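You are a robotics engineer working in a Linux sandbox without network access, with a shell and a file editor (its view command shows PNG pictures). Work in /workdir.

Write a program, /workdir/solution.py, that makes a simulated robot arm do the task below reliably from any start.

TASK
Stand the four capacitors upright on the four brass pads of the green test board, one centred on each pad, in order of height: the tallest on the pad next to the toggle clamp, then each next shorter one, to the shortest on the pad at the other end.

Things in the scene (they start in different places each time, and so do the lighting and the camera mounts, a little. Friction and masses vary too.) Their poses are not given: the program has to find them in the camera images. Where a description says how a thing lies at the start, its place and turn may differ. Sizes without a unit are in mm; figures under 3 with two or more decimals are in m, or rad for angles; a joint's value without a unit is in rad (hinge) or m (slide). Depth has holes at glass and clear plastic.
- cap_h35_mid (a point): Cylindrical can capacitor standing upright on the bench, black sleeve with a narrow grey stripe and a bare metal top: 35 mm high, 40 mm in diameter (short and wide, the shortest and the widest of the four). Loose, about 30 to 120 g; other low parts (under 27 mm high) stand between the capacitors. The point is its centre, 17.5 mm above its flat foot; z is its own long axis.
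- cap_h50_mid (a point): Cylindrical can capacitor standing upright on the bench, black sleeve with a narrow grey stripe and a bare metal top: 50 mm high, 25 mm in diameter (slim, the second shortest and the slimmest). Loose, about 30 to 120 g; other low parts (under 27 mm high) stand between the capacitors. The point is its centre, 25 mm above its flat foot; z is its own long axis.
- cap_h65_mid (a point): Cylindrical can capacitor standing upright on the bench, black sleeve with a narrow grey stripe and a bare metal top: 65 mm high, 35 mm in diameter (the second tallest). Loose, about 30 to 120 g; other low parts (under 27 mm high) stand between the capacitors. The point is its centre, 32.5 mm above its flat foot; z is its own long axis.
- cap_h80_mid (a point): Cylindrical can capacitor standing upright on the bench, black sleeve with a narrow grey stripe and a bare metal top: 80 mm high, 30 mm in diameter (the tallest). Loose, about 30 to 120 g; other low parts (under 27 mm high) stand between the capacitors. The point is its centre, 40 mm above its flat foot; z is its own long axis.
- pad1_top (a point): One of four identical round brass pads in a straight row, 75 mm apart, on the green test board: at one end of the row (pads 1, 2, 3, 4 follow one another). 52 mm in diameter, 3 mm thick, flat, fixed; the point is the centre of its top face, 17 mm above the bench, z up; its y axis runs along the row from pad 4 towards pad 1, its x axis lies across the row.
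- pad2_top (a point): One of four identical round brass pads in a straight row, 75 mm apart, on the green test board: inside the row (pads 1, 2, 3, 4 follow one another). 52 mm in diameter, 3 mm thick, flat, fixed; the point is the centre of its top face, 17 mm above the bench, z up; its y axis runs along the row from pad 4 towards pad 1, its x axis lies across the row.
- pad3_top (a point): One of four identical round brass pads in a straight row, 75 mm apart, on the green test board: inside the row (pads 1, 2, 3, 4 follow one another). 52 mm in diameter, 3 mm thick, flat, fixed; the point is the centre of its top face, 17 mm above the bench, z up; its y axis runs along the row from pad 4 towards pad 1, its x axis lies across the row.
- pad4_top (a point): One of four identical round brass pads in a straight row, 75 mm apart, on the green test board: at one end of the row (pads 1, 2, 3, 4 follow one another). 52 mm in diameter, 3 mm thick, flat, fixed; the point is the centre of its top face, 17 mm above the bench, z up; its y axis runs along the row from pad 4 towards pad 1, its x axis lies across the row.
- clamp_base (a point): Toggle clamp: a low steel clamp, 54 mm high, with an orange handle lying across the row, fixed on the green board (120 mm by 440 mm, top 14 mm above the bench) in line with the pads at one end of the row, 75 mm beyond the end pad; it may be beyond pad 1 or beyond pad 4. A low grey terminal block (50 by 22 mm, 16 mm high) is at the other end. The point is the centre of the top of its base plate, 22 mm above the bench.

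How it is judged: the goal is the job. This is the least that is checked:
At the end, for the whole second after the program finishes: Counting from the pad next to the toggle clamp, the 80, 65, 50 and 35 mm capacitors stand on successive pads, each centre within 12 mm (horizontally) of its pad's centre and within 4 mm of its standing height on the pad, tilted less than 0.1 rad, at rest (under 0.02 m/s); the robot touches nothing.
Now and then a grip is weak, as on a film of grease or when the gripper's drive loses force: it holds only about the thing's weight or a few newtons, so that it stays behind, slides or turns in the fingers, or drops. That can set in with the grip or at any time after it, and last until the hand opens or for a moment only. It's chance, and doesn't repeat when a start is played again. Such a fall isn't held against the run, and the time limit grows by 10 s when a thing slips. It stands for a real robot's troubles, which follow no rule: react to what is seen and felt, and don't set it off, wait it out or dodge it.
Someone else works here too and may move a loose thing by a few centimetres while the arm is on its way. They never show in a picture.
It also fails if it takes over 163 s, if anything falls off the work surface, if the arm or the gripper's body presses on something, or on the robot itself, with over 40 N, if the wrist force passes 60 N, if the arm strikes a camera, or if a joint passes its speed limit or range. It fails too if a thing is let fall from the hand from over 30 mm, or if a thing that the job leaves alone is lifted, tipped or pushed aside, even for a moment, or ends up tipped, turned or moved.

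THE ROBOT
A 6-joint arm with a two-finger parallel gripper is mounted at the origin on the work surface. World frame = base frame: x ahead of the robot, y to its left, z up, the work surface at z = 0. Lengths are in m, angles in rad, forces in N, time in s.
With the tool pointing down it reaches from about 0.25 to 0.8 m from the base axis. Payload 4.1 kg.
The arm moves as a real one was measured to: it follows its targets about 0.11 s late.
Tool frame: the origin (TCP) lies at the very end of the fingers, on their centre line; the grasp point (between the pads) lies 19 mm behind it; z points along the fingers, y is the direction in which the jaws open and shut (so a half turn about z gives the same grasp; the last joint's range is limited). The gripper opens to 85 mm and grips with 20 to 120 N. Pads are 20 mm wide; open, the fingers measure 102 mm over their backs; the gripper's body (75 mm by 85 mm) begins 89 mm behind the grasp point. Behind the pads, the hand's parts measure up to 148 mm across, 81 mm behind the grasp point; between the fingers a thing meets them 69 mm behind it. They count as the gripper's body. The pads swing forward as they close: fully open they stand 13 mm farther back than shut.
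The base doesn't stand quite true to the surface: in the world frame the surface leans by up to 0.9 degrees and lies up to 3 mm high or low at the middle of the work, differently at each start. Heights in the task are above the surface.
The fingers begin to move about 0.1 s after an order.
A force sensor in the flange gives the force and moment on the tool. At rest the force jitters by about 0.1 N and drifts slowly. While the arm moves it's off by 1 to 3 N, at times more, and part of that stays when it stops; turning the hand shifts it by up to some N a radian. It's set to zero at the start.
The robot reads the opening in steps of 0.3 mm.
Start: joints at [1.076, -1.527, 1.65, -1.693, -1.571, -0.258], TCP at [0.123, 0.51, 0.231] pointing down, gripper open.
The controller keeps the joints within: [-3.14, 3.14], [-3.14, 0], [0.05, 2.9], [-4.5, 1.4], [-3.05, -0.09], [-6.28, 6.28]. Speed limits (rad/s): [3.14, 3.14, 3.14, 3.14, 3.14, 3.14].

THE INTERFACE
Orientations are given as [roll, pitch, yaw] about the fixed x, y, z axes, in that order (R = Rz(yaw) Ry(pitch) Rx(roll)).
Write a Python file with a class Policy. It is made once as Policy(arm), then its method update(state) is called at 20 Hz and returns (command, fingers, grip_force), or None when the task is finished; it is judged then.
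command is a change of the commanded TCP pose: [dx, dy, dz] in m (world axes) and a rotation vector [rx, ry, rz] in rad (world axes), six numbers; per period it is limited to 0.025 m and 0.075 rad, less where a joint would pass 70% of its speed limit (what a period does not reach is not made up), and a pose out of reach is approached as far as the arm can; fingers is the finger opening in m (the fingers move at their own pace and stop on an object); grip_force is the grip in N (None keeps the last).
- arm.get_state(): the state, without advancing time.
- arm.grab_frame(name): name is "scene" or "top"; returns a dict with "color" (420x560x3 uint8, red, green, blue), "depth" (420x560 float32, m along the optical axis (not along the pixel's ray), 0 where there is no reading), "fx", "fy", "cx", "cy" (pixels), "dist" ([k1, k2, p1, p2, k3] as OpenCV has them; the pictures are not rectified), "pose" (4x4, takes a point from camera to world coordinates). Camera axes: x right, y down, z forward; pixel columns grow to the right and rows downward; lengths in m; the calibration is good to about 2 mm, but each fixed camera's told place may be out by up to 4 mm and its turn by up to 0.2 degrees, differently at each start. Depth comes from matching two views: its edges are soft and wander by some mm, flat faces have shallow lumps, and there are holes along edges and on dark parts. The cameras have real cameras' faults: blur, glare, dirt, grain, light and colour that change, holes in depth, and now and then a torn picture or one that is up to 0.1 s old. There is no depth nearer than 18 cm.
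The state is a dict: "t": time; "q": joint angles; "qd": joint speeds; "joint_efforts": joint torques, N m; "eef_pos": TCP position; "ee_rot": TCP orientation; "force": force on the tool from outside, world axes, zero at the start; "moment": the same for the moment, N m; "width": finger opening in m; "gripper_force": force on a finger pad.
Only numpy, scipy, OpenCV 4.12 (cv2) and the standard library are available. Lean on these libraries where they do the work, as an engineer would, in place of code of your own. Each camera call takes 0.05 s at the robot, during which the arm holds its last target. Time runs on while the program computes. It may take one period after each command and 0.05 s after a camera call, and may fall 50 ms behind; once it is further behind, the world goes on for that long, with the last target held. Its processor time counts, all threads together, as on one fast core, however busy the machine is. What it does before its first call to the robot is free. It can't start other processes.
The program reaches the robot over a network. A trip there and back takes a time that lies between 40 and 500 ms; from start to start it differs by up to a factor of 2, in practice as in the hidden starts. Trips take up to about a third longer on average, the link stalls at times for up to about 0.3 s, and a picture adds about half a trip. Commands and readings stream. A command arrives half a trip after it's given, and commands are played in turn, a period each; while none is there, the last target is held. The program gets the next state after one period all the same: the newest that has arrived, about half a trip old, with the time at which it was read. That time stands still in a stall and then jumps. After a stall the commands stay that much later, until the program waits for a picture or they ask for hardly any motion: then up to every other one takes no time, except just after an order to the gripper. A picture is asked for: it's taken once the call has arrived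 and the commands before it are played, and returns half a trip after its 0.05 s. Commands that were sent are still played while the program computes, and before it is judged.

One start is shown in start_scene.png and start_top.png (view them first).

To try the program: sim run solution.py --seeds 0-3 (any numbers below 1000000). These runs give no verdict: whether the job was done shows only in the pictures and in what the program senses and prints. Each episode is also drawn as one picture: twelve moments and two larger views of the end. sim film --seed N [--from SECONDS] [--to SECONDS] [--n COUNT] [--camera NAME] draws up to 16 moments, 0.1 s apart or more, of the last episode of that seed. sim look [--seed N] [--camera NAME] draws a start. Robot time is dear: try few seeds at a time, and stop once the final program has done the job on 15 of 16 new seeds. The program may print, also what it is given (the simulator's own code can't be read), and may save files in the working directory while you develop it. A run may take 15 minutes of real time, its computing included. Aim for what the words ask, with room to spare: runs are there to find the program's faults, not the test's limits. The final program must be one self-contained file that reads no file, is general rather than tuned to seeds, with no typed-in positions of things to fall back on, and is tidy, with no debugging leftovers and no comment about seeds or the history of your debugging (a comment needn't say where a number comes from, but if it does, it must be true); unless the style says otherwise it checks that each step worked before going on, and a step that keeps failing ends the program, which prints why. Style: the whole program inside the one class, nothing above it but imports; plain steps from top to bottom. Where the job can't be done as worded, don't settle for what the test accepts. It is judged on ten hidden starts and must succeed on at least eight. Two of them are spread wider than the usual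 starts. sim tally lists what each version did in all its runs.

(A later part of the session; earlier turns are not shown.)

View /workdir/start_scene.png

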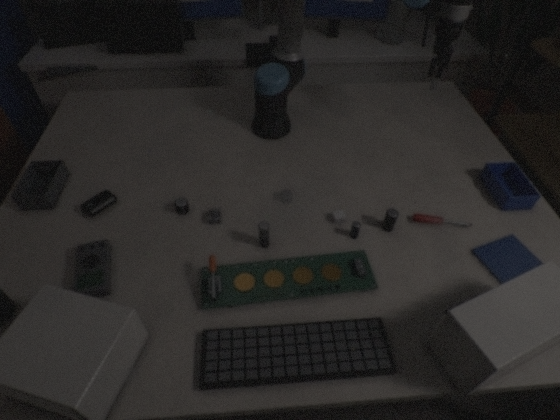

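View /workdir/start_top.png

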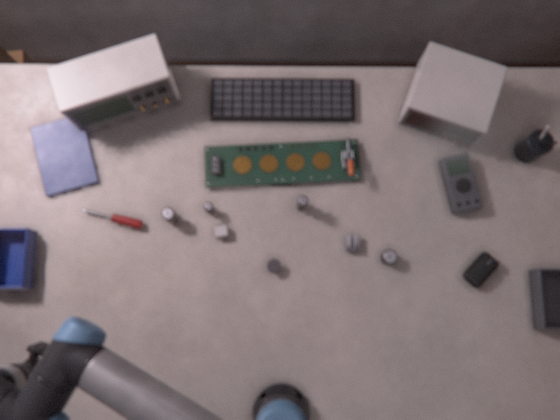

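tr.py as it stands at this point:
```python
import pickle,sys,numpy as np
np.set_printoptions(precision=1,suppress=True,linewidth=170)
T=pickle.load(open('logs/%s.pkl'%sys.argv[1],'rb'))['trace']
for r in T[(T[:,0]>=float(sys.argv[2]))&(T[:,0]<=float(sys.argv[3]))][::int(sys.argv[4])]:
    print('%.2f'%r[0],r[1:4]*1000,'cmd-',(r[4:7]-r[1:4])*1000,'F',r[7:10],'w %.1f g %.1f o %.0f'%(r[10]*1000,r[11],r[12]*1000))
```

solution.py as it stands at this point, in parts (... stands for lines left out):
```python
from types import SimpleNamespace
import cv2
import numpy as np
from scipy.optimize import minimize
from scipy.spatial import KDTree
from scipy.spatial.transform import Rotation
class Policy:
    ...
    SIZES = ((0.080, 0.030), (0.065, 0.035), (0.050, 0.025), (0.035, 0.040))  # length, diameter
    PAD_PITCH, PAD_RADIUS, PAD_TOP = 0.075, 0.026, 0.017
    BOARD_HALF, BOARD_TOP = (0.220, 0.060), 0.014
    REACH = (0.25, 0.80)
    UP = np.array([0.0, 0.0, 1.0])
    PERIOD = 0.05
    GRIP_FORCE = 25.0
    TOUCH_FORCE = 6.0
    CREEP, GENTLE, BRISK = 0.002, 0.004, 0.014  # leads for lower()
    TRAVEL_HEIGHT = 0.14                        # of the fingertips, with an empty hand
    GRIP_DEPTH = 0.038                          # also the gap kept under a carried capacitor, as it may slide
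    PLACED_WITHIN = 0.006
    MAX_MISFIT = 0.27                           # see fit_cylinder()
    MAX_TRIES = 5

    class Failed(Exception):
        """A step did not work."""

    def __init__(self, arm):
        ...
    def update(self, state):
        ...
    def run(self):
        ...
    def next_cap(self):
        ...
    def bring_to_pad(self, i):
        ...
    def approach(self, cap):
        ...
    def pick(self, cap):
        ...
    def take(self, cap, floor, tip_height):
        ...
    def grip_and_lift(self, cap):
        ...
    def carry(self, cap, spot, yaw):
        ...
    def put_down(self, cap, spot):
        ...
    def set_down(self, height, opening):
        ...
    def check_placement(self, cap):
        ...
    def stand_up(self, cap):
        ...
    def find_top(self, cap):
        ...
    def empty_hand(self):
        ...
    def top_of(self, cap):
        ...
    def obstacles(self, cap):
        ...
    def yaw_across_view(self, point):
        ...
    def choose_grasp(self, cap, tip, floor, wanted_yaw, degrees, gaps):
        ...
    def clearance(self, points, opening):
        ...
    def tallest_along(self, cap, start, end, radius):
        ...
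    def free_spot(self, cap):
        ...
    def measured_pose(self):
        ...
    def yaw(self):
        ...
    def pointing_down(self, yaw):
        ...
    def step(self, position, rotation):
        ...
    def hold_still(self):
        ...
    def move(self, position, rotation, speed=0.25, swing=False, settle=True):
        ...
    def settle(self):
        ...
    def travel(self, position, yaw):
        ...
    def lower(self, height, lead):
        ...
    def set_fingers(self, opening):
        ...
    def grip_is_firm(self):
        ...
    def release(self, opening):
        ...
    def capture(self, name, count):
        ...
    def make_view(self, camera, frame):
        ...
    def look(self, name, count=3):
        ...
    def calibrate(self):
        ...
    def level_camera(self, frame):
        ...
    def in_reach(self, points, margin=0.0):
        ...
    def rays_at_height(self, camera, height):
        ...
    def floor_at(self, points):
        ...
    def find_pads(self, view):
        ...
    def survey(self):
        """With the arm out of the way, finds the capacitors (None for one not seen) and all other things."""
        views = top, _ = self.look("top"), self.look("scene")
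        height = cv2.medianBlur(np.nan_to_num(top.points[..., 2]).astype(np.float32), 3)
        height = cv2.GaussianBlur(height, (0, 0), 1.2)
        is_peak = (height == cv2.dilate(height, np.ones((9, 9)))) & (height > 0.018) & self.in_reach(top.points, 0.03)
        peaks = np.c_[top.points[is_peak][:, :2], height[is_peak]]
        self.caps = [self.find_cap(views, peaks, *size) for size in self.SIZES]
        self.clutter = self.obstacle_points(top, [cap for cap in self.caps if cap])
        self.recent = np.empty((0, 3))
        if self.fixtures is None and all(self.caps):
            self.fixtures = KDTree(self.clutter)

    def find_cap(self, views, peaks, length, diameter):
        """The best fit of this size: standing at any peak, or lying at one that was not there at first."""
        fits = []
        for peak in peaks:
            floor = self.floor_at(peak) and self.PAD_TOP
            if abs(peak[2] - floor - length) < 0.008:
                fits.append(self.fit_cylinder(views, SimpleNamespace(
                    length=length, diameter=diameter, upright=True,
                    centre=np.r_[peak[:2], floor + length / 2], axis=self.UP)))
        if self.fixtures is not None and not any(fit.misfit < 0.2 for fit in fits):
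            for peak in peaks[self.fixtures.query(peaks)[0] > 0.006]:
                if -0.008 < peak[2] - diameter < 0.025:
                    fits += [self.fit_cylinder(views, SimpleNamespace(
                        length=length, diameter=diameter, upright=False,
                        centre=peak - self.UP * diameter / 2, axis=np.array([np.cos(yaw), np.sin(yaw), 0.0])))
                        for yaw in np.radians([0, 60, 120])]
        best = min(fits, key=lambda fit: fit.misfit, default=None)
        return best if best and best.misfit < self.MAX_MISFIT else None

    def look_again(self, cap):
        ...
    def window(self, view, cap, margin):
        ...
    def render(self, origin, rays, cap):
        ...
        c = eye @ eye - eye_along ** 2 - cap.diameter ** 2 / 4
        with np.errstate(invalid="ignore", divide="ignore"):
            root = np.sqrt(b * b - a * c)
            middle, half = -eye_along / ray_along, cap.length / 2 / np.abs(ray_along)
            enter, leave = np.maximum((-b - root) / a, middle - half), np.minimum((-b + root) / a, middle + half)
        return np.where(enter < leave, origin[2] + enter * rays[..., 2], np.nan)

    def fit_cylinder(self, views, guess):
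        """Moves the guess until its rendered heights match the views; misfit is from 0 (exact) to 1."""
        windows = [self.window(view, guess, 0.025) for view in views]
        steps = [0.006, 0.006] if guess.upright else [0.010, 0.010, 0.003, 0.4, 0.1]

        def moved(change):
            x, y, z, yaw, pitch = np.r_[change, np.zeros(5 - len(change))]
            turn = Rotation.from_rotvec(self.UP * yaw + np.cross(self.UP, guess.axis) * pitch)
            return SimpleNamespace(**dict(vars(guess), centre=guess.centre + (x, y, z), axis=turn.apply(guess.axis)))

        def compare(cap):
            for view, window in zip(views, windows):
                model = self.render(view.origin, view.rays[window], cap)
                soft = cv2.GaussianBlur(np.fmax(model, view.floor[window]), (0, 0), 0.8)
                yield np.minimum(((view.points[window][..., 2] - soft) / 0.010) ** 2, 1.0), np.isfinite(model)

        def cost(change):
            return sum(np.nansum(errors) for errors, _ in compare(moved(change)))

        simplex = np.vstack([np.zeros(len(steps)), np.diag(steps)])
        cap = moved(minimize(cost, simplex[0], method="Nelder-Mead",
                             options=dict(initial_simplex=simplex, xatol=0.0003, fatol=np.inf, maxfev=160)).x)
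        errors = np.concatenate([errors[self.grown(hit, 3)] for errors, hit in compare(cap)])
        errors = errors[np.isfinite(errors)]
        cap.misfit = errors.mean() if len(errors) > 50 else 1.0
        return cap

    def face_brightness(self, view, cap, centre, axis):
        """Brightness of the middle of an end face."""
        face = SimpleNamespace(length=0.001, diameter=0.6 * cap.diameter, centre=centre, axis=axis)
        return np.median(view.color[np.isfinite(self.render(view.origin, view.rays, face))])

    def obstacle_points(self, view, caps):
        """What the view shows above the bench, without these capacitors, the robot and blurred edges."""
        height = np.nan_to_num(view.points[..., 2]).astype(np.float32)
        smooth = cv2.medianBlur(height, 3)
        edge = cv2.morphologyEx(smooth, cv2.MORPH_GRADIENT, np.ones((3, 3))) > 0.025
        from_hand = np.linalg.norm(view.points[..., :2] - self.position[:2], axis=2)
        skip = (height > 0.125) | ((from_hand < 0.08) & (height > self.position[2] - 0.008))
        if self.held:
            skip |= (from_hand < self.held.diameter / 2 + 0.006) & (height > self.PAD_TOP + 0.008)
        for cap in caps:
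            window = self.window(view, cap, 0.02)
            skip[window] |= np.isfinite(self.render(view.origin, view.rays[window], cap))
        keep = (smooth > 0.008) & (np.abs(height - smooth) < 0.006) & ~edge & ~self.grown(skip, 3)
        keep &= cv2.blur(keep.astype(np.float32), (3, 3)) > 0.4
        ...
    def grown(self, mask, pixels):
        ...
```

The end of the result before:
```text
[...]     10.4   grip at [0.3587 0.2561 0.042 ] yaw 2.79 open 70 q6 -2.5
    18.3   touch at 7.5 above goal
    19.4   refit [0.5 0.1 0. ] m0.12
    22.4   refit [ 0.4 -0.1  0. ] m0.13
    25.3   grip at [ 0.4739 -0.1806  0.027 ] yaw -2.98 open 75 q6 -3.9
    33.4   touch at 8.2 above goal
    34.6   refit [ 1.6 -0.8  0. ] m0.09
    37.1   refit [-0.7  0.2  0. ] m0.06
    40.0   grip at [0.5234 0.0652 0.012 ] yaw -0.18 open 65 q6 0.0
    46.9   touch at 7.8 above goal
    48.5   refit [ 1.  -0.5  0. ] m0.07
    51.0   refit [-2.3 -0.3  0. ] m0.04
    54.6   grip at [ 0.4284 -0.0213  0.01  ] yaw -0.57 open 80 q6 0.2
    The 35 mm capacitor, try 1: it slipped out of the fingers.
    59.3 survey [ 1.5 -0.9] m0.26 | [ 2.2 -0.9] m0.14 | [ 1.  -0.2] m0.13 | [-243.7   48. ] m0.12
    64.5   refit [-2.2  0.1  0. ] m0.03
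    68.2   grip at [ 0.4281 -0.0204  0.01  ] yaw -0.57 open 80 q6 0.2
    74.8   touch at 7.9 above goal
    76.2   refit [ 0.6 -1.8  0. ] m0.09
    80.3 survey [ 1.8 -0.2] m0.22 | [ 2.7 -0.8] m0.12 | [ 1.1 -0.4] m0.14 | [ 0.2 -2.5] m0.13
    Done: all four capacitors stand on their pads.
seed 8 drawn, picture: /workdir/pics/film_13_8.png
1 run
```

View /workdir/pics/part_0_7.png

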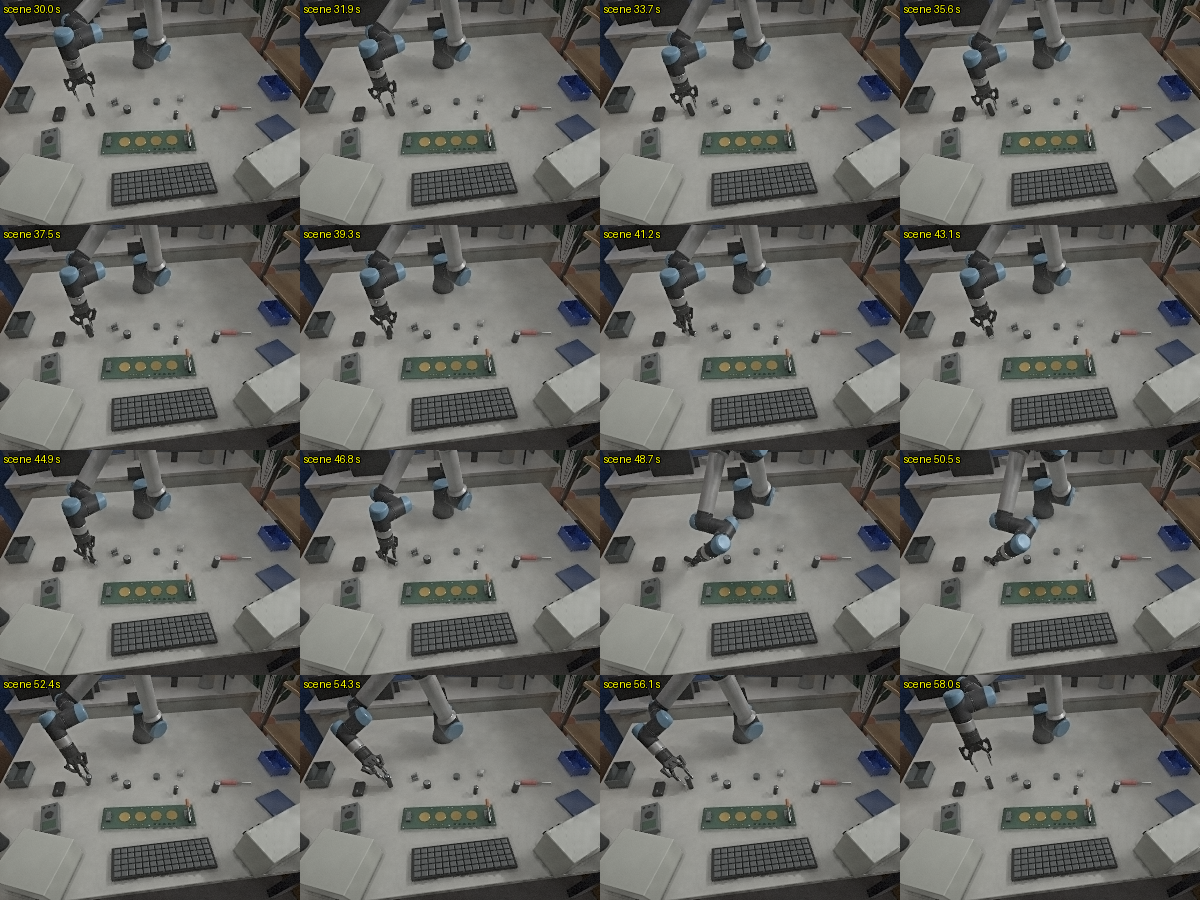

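```bash
cd /workdir; python3 tr.py 17799_21669 24.3 33 6 | cut -c1-110; echo; python3 tr.py 17799_21669 67 70.2 4; echo; python3 tr.py 18054_26876 54.6 56.8 3
cat > rp.py <<'E'
import pickle,glob,numpy as np,time,sys,importlib,cv2
from solution import Policy
np.set_printoptions(precision=4,suppress=True,linewidth=150)
REF=pickle.load(open(sorted(glob.glob('data/f*'))[0],'rb'))
def load(tag,P=Policy):
    L=pickle.load(open(tag,'rb')); q=P(None); q.cameras={}
    from types import SimpleNamespace as N
    for k,(o,r) in L['cams'].items(): q.cameras[k]=N(origin=o,rays=r.astype(float))
    sh=L['shots']; fr=lambda x:dict(color=x[2].astype('f4'),depth=x[3])
    rows=[q.find_pads(q.make_view(q.cameras[x[1]],fr(x))) for x in sh[:2]]
    q.board_centre=np.mean(rows,(0,1)); a=np.linspace(-1.5,1.5,4)@np.mean(rows,0); a/=np.linalg.norm(a); q.board_axes=np.array([a,np.cross(q.UP,a)])
    for c in q.cameras.values(): c.floor=q.floor_at(q.rays_at_height(c,.014))
    q.position=np.array([.12,.51,.23])
    surveys=[{'top':fr(sh[i]),'scene':fr(sh[i+1]),'t':sh[i][0]} for i in range(2,len(sh)) if sh[i][1]=='top']
    return q,surveys
if __name__=='__main__':
  res={}
  for tag in glob.glob('logs/*'):
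    q,S=load(tag)
    for s in S:
        q.capture=lambda n,c:s[n]; q.survey()
        for n in('top','scene'):
            v=q.look(n)
            for c in q.caps:
                if c and c.upright:
                    w=q.window(v,c,.025); m=q.render(v.origin,v.rays[w],c); g=q.grown(np.isfinite(m),3)
                    for sg in(.3,.5,.8,1.1,1.4):
                        e=(v.points[w][...,2]-cv2.GaussianBlur(np.fmax(m,v.floor[w]),(0,0),sg))[g]
                        res.setdefault((n,sg),[]).append(np.nanmean(np.minimum((e/.01)**2,1)))
                    if c.length==.08 and n=='top' and c.misfit>.235: print((v.points[w][...,2]*1000).round()[::1,::1].astype(int).clip(-9,999)[8:-8,8:-8]); print(np.nan_to_num(m*1000).astype(int)[8:-8,8:-8])
  for k,v in res.items(): print(k,np.mean(v).round(3),np.max(v).round(3))
E
python3 -W ignore rp.py
```

```text
24.32 [ 514.1 -363.9   27.4] cmd- [ 0.1 -0.1 -0.4] F [ 2.7 -2.2 -0.4] w 75.0 g 0.0 o 0
24.62 [ 514.2 -364.    27. ] cmd- [ 0. -0. -0.] F [ 2.6 -2.8  0. ] w 61.7 g 0.0 o 0
24.92 [ 514.3 -364.1   27.2] cmd- [-0.1  0.1 -0.2] F [ 2.2 -3.4  3. ] w 33.7 g 26.1 o 0
25.22 [ 513.9 -363.7   29.9] cmd- [ 0.2 -0.3 36.4] F [ 1.5 -2.2 -2.3] w 33.7 g 25.8 o 0
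25.51 [ 514.4 -364.2   68.5] cmd- [-0.2  0.2  4.5] F [ 2.1 -2.3 -0.4] w 33.7 g 25.8 o 0
25.81 [ 514.1 -363.9   73.3] cmd- [ 0.1 -0.1 22.2] F [ 2.4 -2.2 -2.2] w 33.7 g 25.8 o 0
26.12 [ 514.4 -363.9   96.1] cmd- [2.6 8.7 1.1] F [ 1.9 -2.7 -0.9] w 33.7 g 25.8 o 0
26.41 [ 517.1 -354.4   97.1] cmd- [10.2 31.9  0.1] F [ 1.6 -3.  -1.4] w 33.7 g 25.8 o 0
26.71 [ 527.6 -321.7   97.1] cmd- [16.4 51.6  0.1] F [ 1.7 -3.3 -0.3] w 33.7 g 25.8 o 0
27.02 [ 545.  -267.4   97.1] cmd- [20.  63.   0.1] F [ 1.5 -2.6 -0.7] w 33.7 g 25.8 o 0
27.32 [ 566.6 -199.7   97.1] cmd- [20.7 65.5  0.1] F [ 0.5 -2.4  0.1] w 33.7 g 25.8 o 0
27.62 [ 588.8 -129.8   97.1] cmd- [19.3 61.1  0.1] F [ 1.5 -1.8 -1. ] w 33.7 g 25.8 o 0
27.93 [609.4 -65.   97.1] cmd- [15.4 48.8  0.1] F [ 1.4 -3.  -1.6] w 33.7 g 25.8 o 0
28.23 [625.6 -13.7  97.1] cmd- [ 9.6 30.2  0.1] F [ 1.6 -1.2 -0.9] w 33.7 g 25.8 o 0
28.52 [635.4  17.4  97.1] cmd- [2.6 7.9 0.1] F [ 0.4 -1.3 -0.2] w 33.7 g 25.8 o 0
29.14 [637.9  25.3  97.1] cmd- [ 0.1 -0.  -9.8] F [ 1.1 -2.4 -1.4] w 33.7 g 25.8 o 0
29.43 [637.8  25.3  84.6] cmd- [ 0.2 -0.  -2.6] F [ 1.3 -1.  -1. ] w 33.7 g 25.8 o 0
29.74 [638.   25.3  81.1] cmd- [ 0.  -0.  -3.9] F [ 1.6 -1.8 -0.6] w 33.7 g 25.8 o 0
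30.03 [637.9  25.3  76.6] cmd- [ 0.1 -0.  -3.9] F [ 1.2 -0.5 -0.4] w 33.7 g 25.8 o 0
30.34 [637.9  25.3  71.9] cmd- [ 0.1 -0.  -3.9] F [ 1.3 -1.7 -0.4] w 33.7 g 25.8 o 0
30.64 [637.9  25.3  67.2] cmd- [ 0.1 -0.  -3.9] F [ 1.1 -1.4 -0.7] w 33.7 g 25.8 o 0
30.84 [637.9  25.3  64.1] cmd- [ 0.1 -0.  -4. ] F [ 1.7 -0.9 -0.7] w 33.7 g 25.8 o 0
31.22 [637.9  25.3  59.5] cmd- [ 0.1 -0.  -4. ] F [ 0.7 -1.1 -0.3] w 33.7 g 25.8 o 0
31.53 [637.9  25.3  54.8] cmd- [ 0.1 -0.  -4. ] F [ 0.  -1.8 -0.4] w 33.7 g 25.8 o 0
31.82 [637.9  25.3  50.2] cmd- [ 0.1 -0.  -4. ] F [ 0.5 -1.4 -0.7] w 33.7 g 25.8 o 0
32.14 [637.9  25.3  45.4] cmd- [ 0.1 -0.  -3.7] F [ 0.7 -1.  -0.1] w 33.7 g 25.8 o 0
32.43 [638.1  25.4  41.4] cmd- [-0.1 -0.1 -4. ] F [ 0.9 -0.5  3.8] w 33.7 g 28.3 o 0
32.73 [638.7  25.3  38.2] cmd- [-0.7  0.   0.1] F [-2.4 -0.5 21. ] w 33.7 g 31.9 o 55

67.00 [400.9 368.1   3.9] cmd- [ 0.1  0.1 -0.3] F [-0.4 -6.6 -0.1] w 50.1 g 0.0 o 0
67.21 [401.  368.2   3.6] cmd- [0. 0. 0.] F [-0.6 -6.9 -0.1] w 50.1 g 0.0 o 0
67.41 [401.  368.2   3.6] cmd- [-0. -0. -0.] F [-2.8 -7.8 12.3] w 23.1 g 22.2 o 0
67.61 [401.2 368.3   3.8] cmd- [-0.2 -0.1  6.5] F [-0.9 -6.3  2.9] w 22.9 g 25.8 o 0
67.79 [400.8 368.    5.2] cmd- [ 0.2  0.1 37.7] F [-0.9 -6.2 -1. ] w 22.9 g 25.6 o 0
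68.01 [401.  368.2  32.7] cmd- [-0.  -0.  16.9] F [-0.9 -7.3  0.3] w 22.9 g 25.6 o 0
68.20 [401.2 368.3  48.8] cmd- [-0.2 -0.1  0.7] F [-1.1 -7.1  0.2] w 22.9 g 25.6 o 0
68.40 [401.  368.2  49.5] cmd- [ 1.3 -2.1  0. ] F [-1.  -6.8 -0.3] w 22.9 g 25.6 o 0
68.51 [401.1 367.9  49.5] cmd- [ 4.4 -7.4  0. ] F [-0.8 -6.4 -1.4] w 22.9 g 25.6 o 0
68.81 [402.9 364.9  49.5] cmd- [  6.5 -11.    0. ] F [-1.8 -6.   0.5] w 22.9 g 25.6 o 0
69.01 [405.5 360.6  49.5] cmd- [  6.8 -11.5   0. ] F [-0.9 -6.5 -0.5] w 22.9 g 25.6 o 0
69.21 [409.3 354.2  49.5] cmd- [ 3.7 -6.3  0. ] F [ 0.6 -5.2 -0.5] w 22.9 g 25.6 o 0
69.41 [412.1 349.3  49.5] cmd- [ 0.9 -1.5  0. ] F [ 0.4 -5.2 -0.5] w 22.9 g 25.6 o 0
69.61 [413.  347.9  49.5] cmd- [ 0.1 -0.   0. ] F [ 0.2 -4.7 -0.3] w 22.9 g 25.4 o 0
70.16 [412.9 347.8  49.7] cmd- [ 0.1  0.  22.5] F [ 0.5 -5.2  0.4] w 0.0 g 0.0 o 0

54.62 [428.3 -21.2  10.2] cmd- [ 0.1 -0.  -0.2] F [ 0.   8.5 -0. ] w 79.9 g 0.0 o 0
54.78 [428.3 -21.3  10. ] cmd- [0. 0. 0.] F [ 0.1  8.4 -0.2] w 79.9 g 0.0 o 0
54.92 [428.3 -21.3  10. ] cmd- [ 0. -0. -0.] F [-0.2  8.4  0.1] w 60.4 g 0.0 o 0
55.08 [428.5 -21.4  10.2] cmd- [-0.2  0.1 -0.2] F [1.7 8.3 7.6] w 38.3 g 24.9 o 0
55.23 [428.6 -21.4  10.3] cmd- [-0.3  0.1  1.5] F [0.9 8.1 2.2] w 38.3 g 25.4 o 0
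55.38 [428.3 -21.3  10.1] cmd- [ 0.  -0.  22.9] F [ 0.   8.1 -0.2] w 39.8 g 1.0 o 0
55.53 [428.  -21.1  17.8] cmd- [ 0.3 -0.1 36.5] F [-0.1  8.9 -2.1] w 39.8 g 1.2 o 0
55.67 [428.4 -21.3  39.2] cmd- [-0.1  0.  16.8] F [0.  8.3 0.3] w 32.4 g 0.0 o 0
55.83 [428.7 -21.4  54.5] cmd- [-0.4  0.1 13.8] F [0.5 8.8 1.1] w 0.3 g 0.0 o 0
55.98 [428.2 -21.2  58.5] cmd- [ 0.2 -0.1 39.5] F [ 0.4  8.9 -1.6] w 0.0 g 0.0 o 0
56.12 [428.2 -21.2  75.7] cmd- [ 0.2 -0.  52. ] F [ 0.2  8.4 -0.9] w 0.0 g 0.0 o 0
56.27 [428.6 -21.4 105.8] cmd- [-0.2  0.1 34.2] F [0.5 8.1 0.1] w 0.0 g 0.0 o 0
56.38 [428.7 -21.4 124.4] cmd- [ 0.6  4.8 16.3] F [0.1 8.  0.9] w 0.0 g 0.0 o 0
56.58 [428.6 -21.  139.5] cmd- [ 3.2 18.3  3.3] F [ 0.4  8.7 -0.6] w 0.0 g 0.0 o 0
56.73 [428.8 -19.2 140.3] cmd- [ 6.2 39.6  6. ] F [ 0.8  7.3 -0.7] w 0.0 g 0.0 o 0
[[ 4  3  7 ... 11 10  9]
 [12  9 13 ... 11 12 14]
 [15 12 15 ...  7 13 15]
 ...
 [15 11 16 ... 15 11 14]
 [11 12 14 ... 10 14  7]
 [13 14 10 ... 14 11 13]]
[[0 0 0 ... 0 0 0]
 [0 0 0 ... 0 0 0]
 [0 0 0 ... 0 0 0]
 ...
 [0 0 0 ... 0 0 0]
 [0 0 0 ... 0 0 0]
 [0 0 0 ... 0 0 0]]
('top', 0.3) 0.324 0.466
('top', 0.5) 0.283 0.443
('top', 0.8) 0.218 0.383
('top', 1.1) 0.192 0.366
('top', 1.4) 0.205 0.377
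('scene', 0.3) 0.175 0.242
('scene', 0.5) 0.129 0.194
('scene', 0.8) 0.096 0.173
('scene', 1.1) 0.11 0.18
('scene', 1.4) 0.152 0.241
```

```bash
cd /workdir; cat > edit3.py <<'E'
s=open('solution.py').read()
def rep(a,b):
    global s
    assert s.count(a)==1,a
    s=s.replace(a,b)
a=s.index("    def fit_cylinder"); b=s.index("    def face_brightness")
s=s[:a]+'''    def fit_cylinder(self, views, guess):
        """Moves the guess until its rendered heights match those seen, and rates the match."""
        windows = [self.window(view, guess, 0.025) for view in views]
        steps = [0.006, 0.006] if guess.upright else [0.010, 0.010, 0.003, 0.4, 0.1]

        def moved(change):
            x, y, z, yaw, pitch = np.r_[change, np.zeros(5 - len(change))]
            turn = Rotation.from_rotvec(self.UP * yaw + np.cross(self.UP, guess.axis) * pitch)
            centre, axis = guess.centre + (x, y, z), turn.apply(guess.axis)
            if not guess.upright:
                centre[2] = max(centre[2], (guess.diameter + abs(axis[2]) * guess.length) / 2)
            return SimpleNamespace(**dict(vars(guess), centre=centre, axis=axis))

        def cost(change):
            cap, total = moved(change), 0.0
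            for view, window in zip(views, windows):
                model = np.fmax(self.render(view.origin, view.rays[window], cap), view.floor[window])
                errors = view.points[window][..., 2] - cv2.GaussianBlur(model, (0, 0), 1.0)
                total += np.nansum(np.minimum(errors ** 2, 0.010 ** 2))
            return total

        simplex = np.vstack([np.zeros(len(steps)), np.diag(steps)])
        cap = moved(minimize(cost, simplex[0], method="Nelder-Mead",
                             options=dict(initial_simplex=simplex, xatol=0.0003, fatol=np.inf, maxfev=160)).x)
        cap.misfit = self.misfit(views, cap)
        return cap

    def misfit(self, views, cap):
        """From 0 (exact) to 1: how ill the heights on and around the capacitor fit, edges being a pixel unsure."""
        errors, around = [], np.ones((3, 3))
        for view in views:
            window = self.window(view, cap, 0.02)
            hit = self.render(view.origin, view.rays[window], cap)
            model = cv2.GaussianBlur(np.fmax(hit, view.floor[window]), (0, 0), 0.7)
            seen = view.points[window][..., 2]
            error = seen - np.clip(seen, cv2.erode(model, around), cv2.dilate(model, around))
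            errors.append(error[self.grown(np.isfinite(hit), 3) & np.isfinite(seen)])
        errors = np.concatenate(errors)
        return np.minimum((errors / 0.007) ** 2, 1.0).mean() if len(errors) > 50 else 1.0

'''+s[b:]
rep('''        self.caps = [self.find_cap(views, peaks, *size) for size in self.SIZES]
''','''        fits = [(i, fit) for i, size in enumerate(self.SIZES) for fit in self.candidates(views, peaks, *size)]
        self.caps = [None] * len(self.SIZES)
        for i, fit in sorted(fits, key=lambda pair: pair[1].misfit):
            taken = any(cap and np.linalg.norm((cap.centre - fit.centre)[:2]) < 0.024 for cap in self.caps)
            if self.caps[i] is None and not taken and fit.misfit < self.MAX_MISFIT:
                self.caps[i] = fit
''')
rep('''    def find_cap(self, views, peaks, length, diameter):
        """The best fit of this size: standing at any peak, or lying at one that was not there at first."""''','''    def candidates(self, views, peaks, length, diameter):
        """Fits of this size: standing at any peak, or else lying at one that was not there at first."""''')
rep('''        best = min(fits, key=lambda fit: fit.misfit, default=None)
        return best if best and best.misfit < self.MAX_MISFIT else None
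''','''        return fits
''')
rep("fit.misfit < 0.2 for","fit.misfit < self.MAX_MISFIT / 2 for")
rep("# see fit_cylinder()","# see misfit()")
open('solution.py','w').write(s)
E
python3 edit3.py; cat > rp2.py <<'E'
from rp import *
class P(Policy):
    def fit_cylinder(s,v,g):
        c=super().fit_cylinder(v,g); s.log.append(c); return c
for tag in sorted(glob.glob('logs/*'))[-int(sys.argv[1]):]:
    q,S=load(tag,P)
    for s in S:
        q.log=[]; q.capture=lambda n,c:s[n]; t=time.process_time(); q.survey(); t=time.process_time()-t
        out=''; log=list(q.log); v=q.look('scene')
        for c in q.caps:
            if c is None: out+=' | None'; continue
            oth=[l for l in log if l.length==c.length and (np.linalg.norm(l.centre-c.centre)>.02 or l.upright!=c.upright)]
            o=min(oth,key=lambda l:l.misfit,default=None)
            top=q.look('top'); b=q.face_brightness(top,c,c.centre+c.axis*c.length/2,c.axis)/np.median(top.color[np.abs(top.points[...,2])<.005])
            out+=' | %s %.3f sc %.3f next %s b%.2f'%('UL'[not c.upright],c.misfit,q.fit_cylinder([v],c).misfit,'%s%.2f'%('UL'[not o.upright],o.misfit) if o else '  -  ',b)
        print(tag[5:-4],'%5.1f'%s['t'],'%.1fs'%t,out)
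E
OMP_NUM_THREADS=1 python3 -W ignore rp2.py 9
```

```text
17094_3424   0.0 0.7s  | U 0.051 sc 0.014 next   -   b0.87 | U 0.040 sc 0.010 next   -   b0.69 | U 0.040 sc 0.014 next U0.30 b0.80 | U 0.048 sc 0.013 next U0.24 b0.82
17094_3424  18.8 0.6s  | U 0.049 sc 0.017 next   -   b0.97 | U 0.037 sc 0.010 next   -   b0.69 | U 0.027 sc 0.013 next U0.29 b0.79 | U 0.042 sc 0.010 next U0.22 b0.81
17094_3424  37.9 0.7s  | U 0.036 sc 0.014 next   -   b0.96 | U 0.031 sc 0.013 next   -   b0.94 | U 0.030 sc 0.011 next U0.30 b0.79 | U 0.041 sc 0.013 next U0.23 b0.82
17094_3424  58.5 0.6s  | U 0.046 sc 0.014 next   -   b0.97 | U 0.036 sc 0.018 next   -   b0.93 | U 0.060 sc 0.025 next U0.29 b0.84 | U 0.034 sc 0.008 next U0.24 b0.81
17094_3424  70.3 0.6s  | U 0.051 sc 0.012 next   -   b0.96 | U 0.031 sc 0.016 next   -   b0.93 | U 0.060 sc 0.027 next U0.29 b0.82 | U 0.039 sc 0.012 next U0.22 b0.81
17094_3424  90.0 0.6s  | U 0.063 sc 0.020 next   -   b0.97 | U 0.043 sc 0.020 next   -   b0.93 | U 0.058 sc 0.023 next U0.29 b0.84 | U 0.041 sc 0.015 next U0.21 b0.85
17095_3420   0.0 0.7s  | U 0.027 sc 0.009 next   -   b0.92 | U 0.055 sc 0.044 next   -   b0.98 | U 0.040 sc 0.023 next U0.23 b1.07 | U 0.064 sc 0.018 next U0.21 b1.05
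17095_3420  20.8 0.6s  | U 0.050 sc 0.023 next   -   b0.96 | U 0.048 sc 0.041 next   -   b0.99 | U 0.043 sc 0.020 next U0.25 b1.07 | U 0.065 sc 0.026 next U0.21 b1.04
17095_3420  43.6 0.6s  | U 0.049 sc 0.018 next   -   b0.95 | U 0.028 sc 0.016 next   -   b1.03 | U 0.032 sc 0.020 next U0.29 b1.07 | U 0.053 sc 0.024 next U0.21 b1.04
17095_3420  63.6 0.7s  | U 0.050 sc 0.024 next   -   b0.96 | U 0.030 sc 0.015 next   -   b1.03 | U 0.044 sc 0.032 next U0.26 b0.95 | U 0.052 sc 0.021 next U0.21 b1.03
17095_3420  85.7 0.7s  | U 0.038 sc 0.018 next   -   b0.95 | U 0.031 sc 0.020 next   -   b1.03 | U 0.042 sc 0.036 next U0.24 b0.97 | U 0.046 sc 0.013 next U0.21 b1.08
17095_3425   0.0 0.7s  | U 0.034 sc 0.011 next   -   b0.75 | U 0.038 sc 0.012 next   -   b0.76 | U 0.039 sc 0.021 next U0.29 b0.76 | U 0.044 sc 0.014 next U0.23 b0.80
17095_3425   8.9 0.6s  | U 0.024 sc 0.008 next   -   b0.75 | U 0.032 sc 0.009 next   -   b0.76 | U 0.046 sc 0.021 next U0.28 b0.74 | U 0.044 sc 0.011 next U0.23 b0.78
17095_3425  27.6 0.6s  | U 0.034 sc 0.015 next   -   b0.74 | U 0.033 sc 0.009 next   -   b0.76 | U 0.038 sc 0.019 next U0.29 b0.75 | U 0.039 sc 0.014 next U0.23 b0.80
17095_3425  45.3 0.7s  | U 0.038 sc 0.018 next   -   b0.75 | U 0.037 sc 0.018 next   -   b0.76 | U 0.043 sc 0.018 next U0.29 b0.77 | U 0.049 sc 0.016 next U0.23 b0.80
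17095_3425  59.7 0.6s  | U 0.039 sc 0.021 next   -   b0.72 | U 0.040 sc 0.015 next   -   b0.74 | U 0.044 sc 0.015 next U0.28 b0.74 | U 0.049 sc 0.010 next U0.23 b0.79
17095_3425  81.4 0.7s  | U 0.031 sc 0.014 next   -   b0.74 | U 0.037 sc 0.015 next   -   b0.74 | U 0.066 sc 0.035 next U0.29 b0.69 | U 0.047 sc 0.013 next U0.24 b0.78
17095_3425  99.6 0.7s  | U 0.030 sc 0.019 next   -   b0.74 | U 0.042 sc 0.014 next   -   b0.74 | U 0.082 sc 0.041 next U0.28 b0.69 | U 0.051 sc 0.012 next U0.24 b0.73
17799_21669   0.0 0.6s  | U 0.028 sc 0.011 next   -   b0.66 | U 0.044 sc 0.012 next   -   b0.68 | U 0.036 sc 0.014 next U0.29 b0.75 | U 0.046 sc 0.016 next U0.23 b0.74
17799_21669  49.6 1.6s  | U 0.031 sc 0.017 next   -   b0.71 | U 0.035 sc 0.012 next   -   b0.76 | L 0.040 sc 0.010 next L0.18 b0.50 | U 0.046 sc 0.014 next U0.22 b0.74
17799_21669  59.4 1.4s  | U 0.029 sc 0.016 next   -   b0.72 | U 0.039 sc 0.015 next   -   b0.77 | L 0.046 sc 0.013 next L0.23 b0.69 | U 0.045 sc 0.012 next U0.25 b0.78
17799_21669  72.2 1.5s  | U 0.041 sc 0.016 next   -   b0.70 | U 0.039 sc 0.016 next   -   b0.76 | L 0.035 sc 0.015 next L0.19 b0.72 | U 0.047 sc 0.013 next U0.23 b0.74
17799_21669  79.8 1.4s  | U 0.038 sc 0.015 next   -   b0.72 | U 0.048 sc 0.016 next   -   b0.78 | L 0.038 sc 0.013 next L0.18 b0.66 | U 0.043 sc 0.015 next U0.24 b0.77
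17799_21669 140.1 0.8s  | U 0.028 sc 0.016 next   -   b0.72 | U 0.036 sc 0.012 next   -   b0.76 | U 0.032 sc 0.023 next U0.28 b0.70 | U 0.031 sc 0.009 next U0.23 b0.76
18054_26876   0.0 0.7s  | U 0.028 sc 0.008 next   -   b0.91 | U 0.055 sc 0.047 next   -   b0.98 | U 0.032 sc 0.015 next U0.29 b0.87 | U 0.067 sc 0.023 next U0.25 b0.92
18054_26876  59.3 0.7s  | U 0.050 sc 0.021 next   -   b0.80 | U 0.039 sc 0.009 next   -   b0.87 | U 0.043 sc 0.023 next U0.30 b0.83 | U 0.067 sc 0.032 next U0.26 b0.96
18054_26876  80.3 0.8s  | U 0.047 sc 0.021 next   -   b0.80 | U 0.030 sc 0.011 next   -   b0.87 | U 0.051 sc 0.028 next U0.29 b0.84 | U 0.041 sc 0.012 next U0.27 b0.98
```

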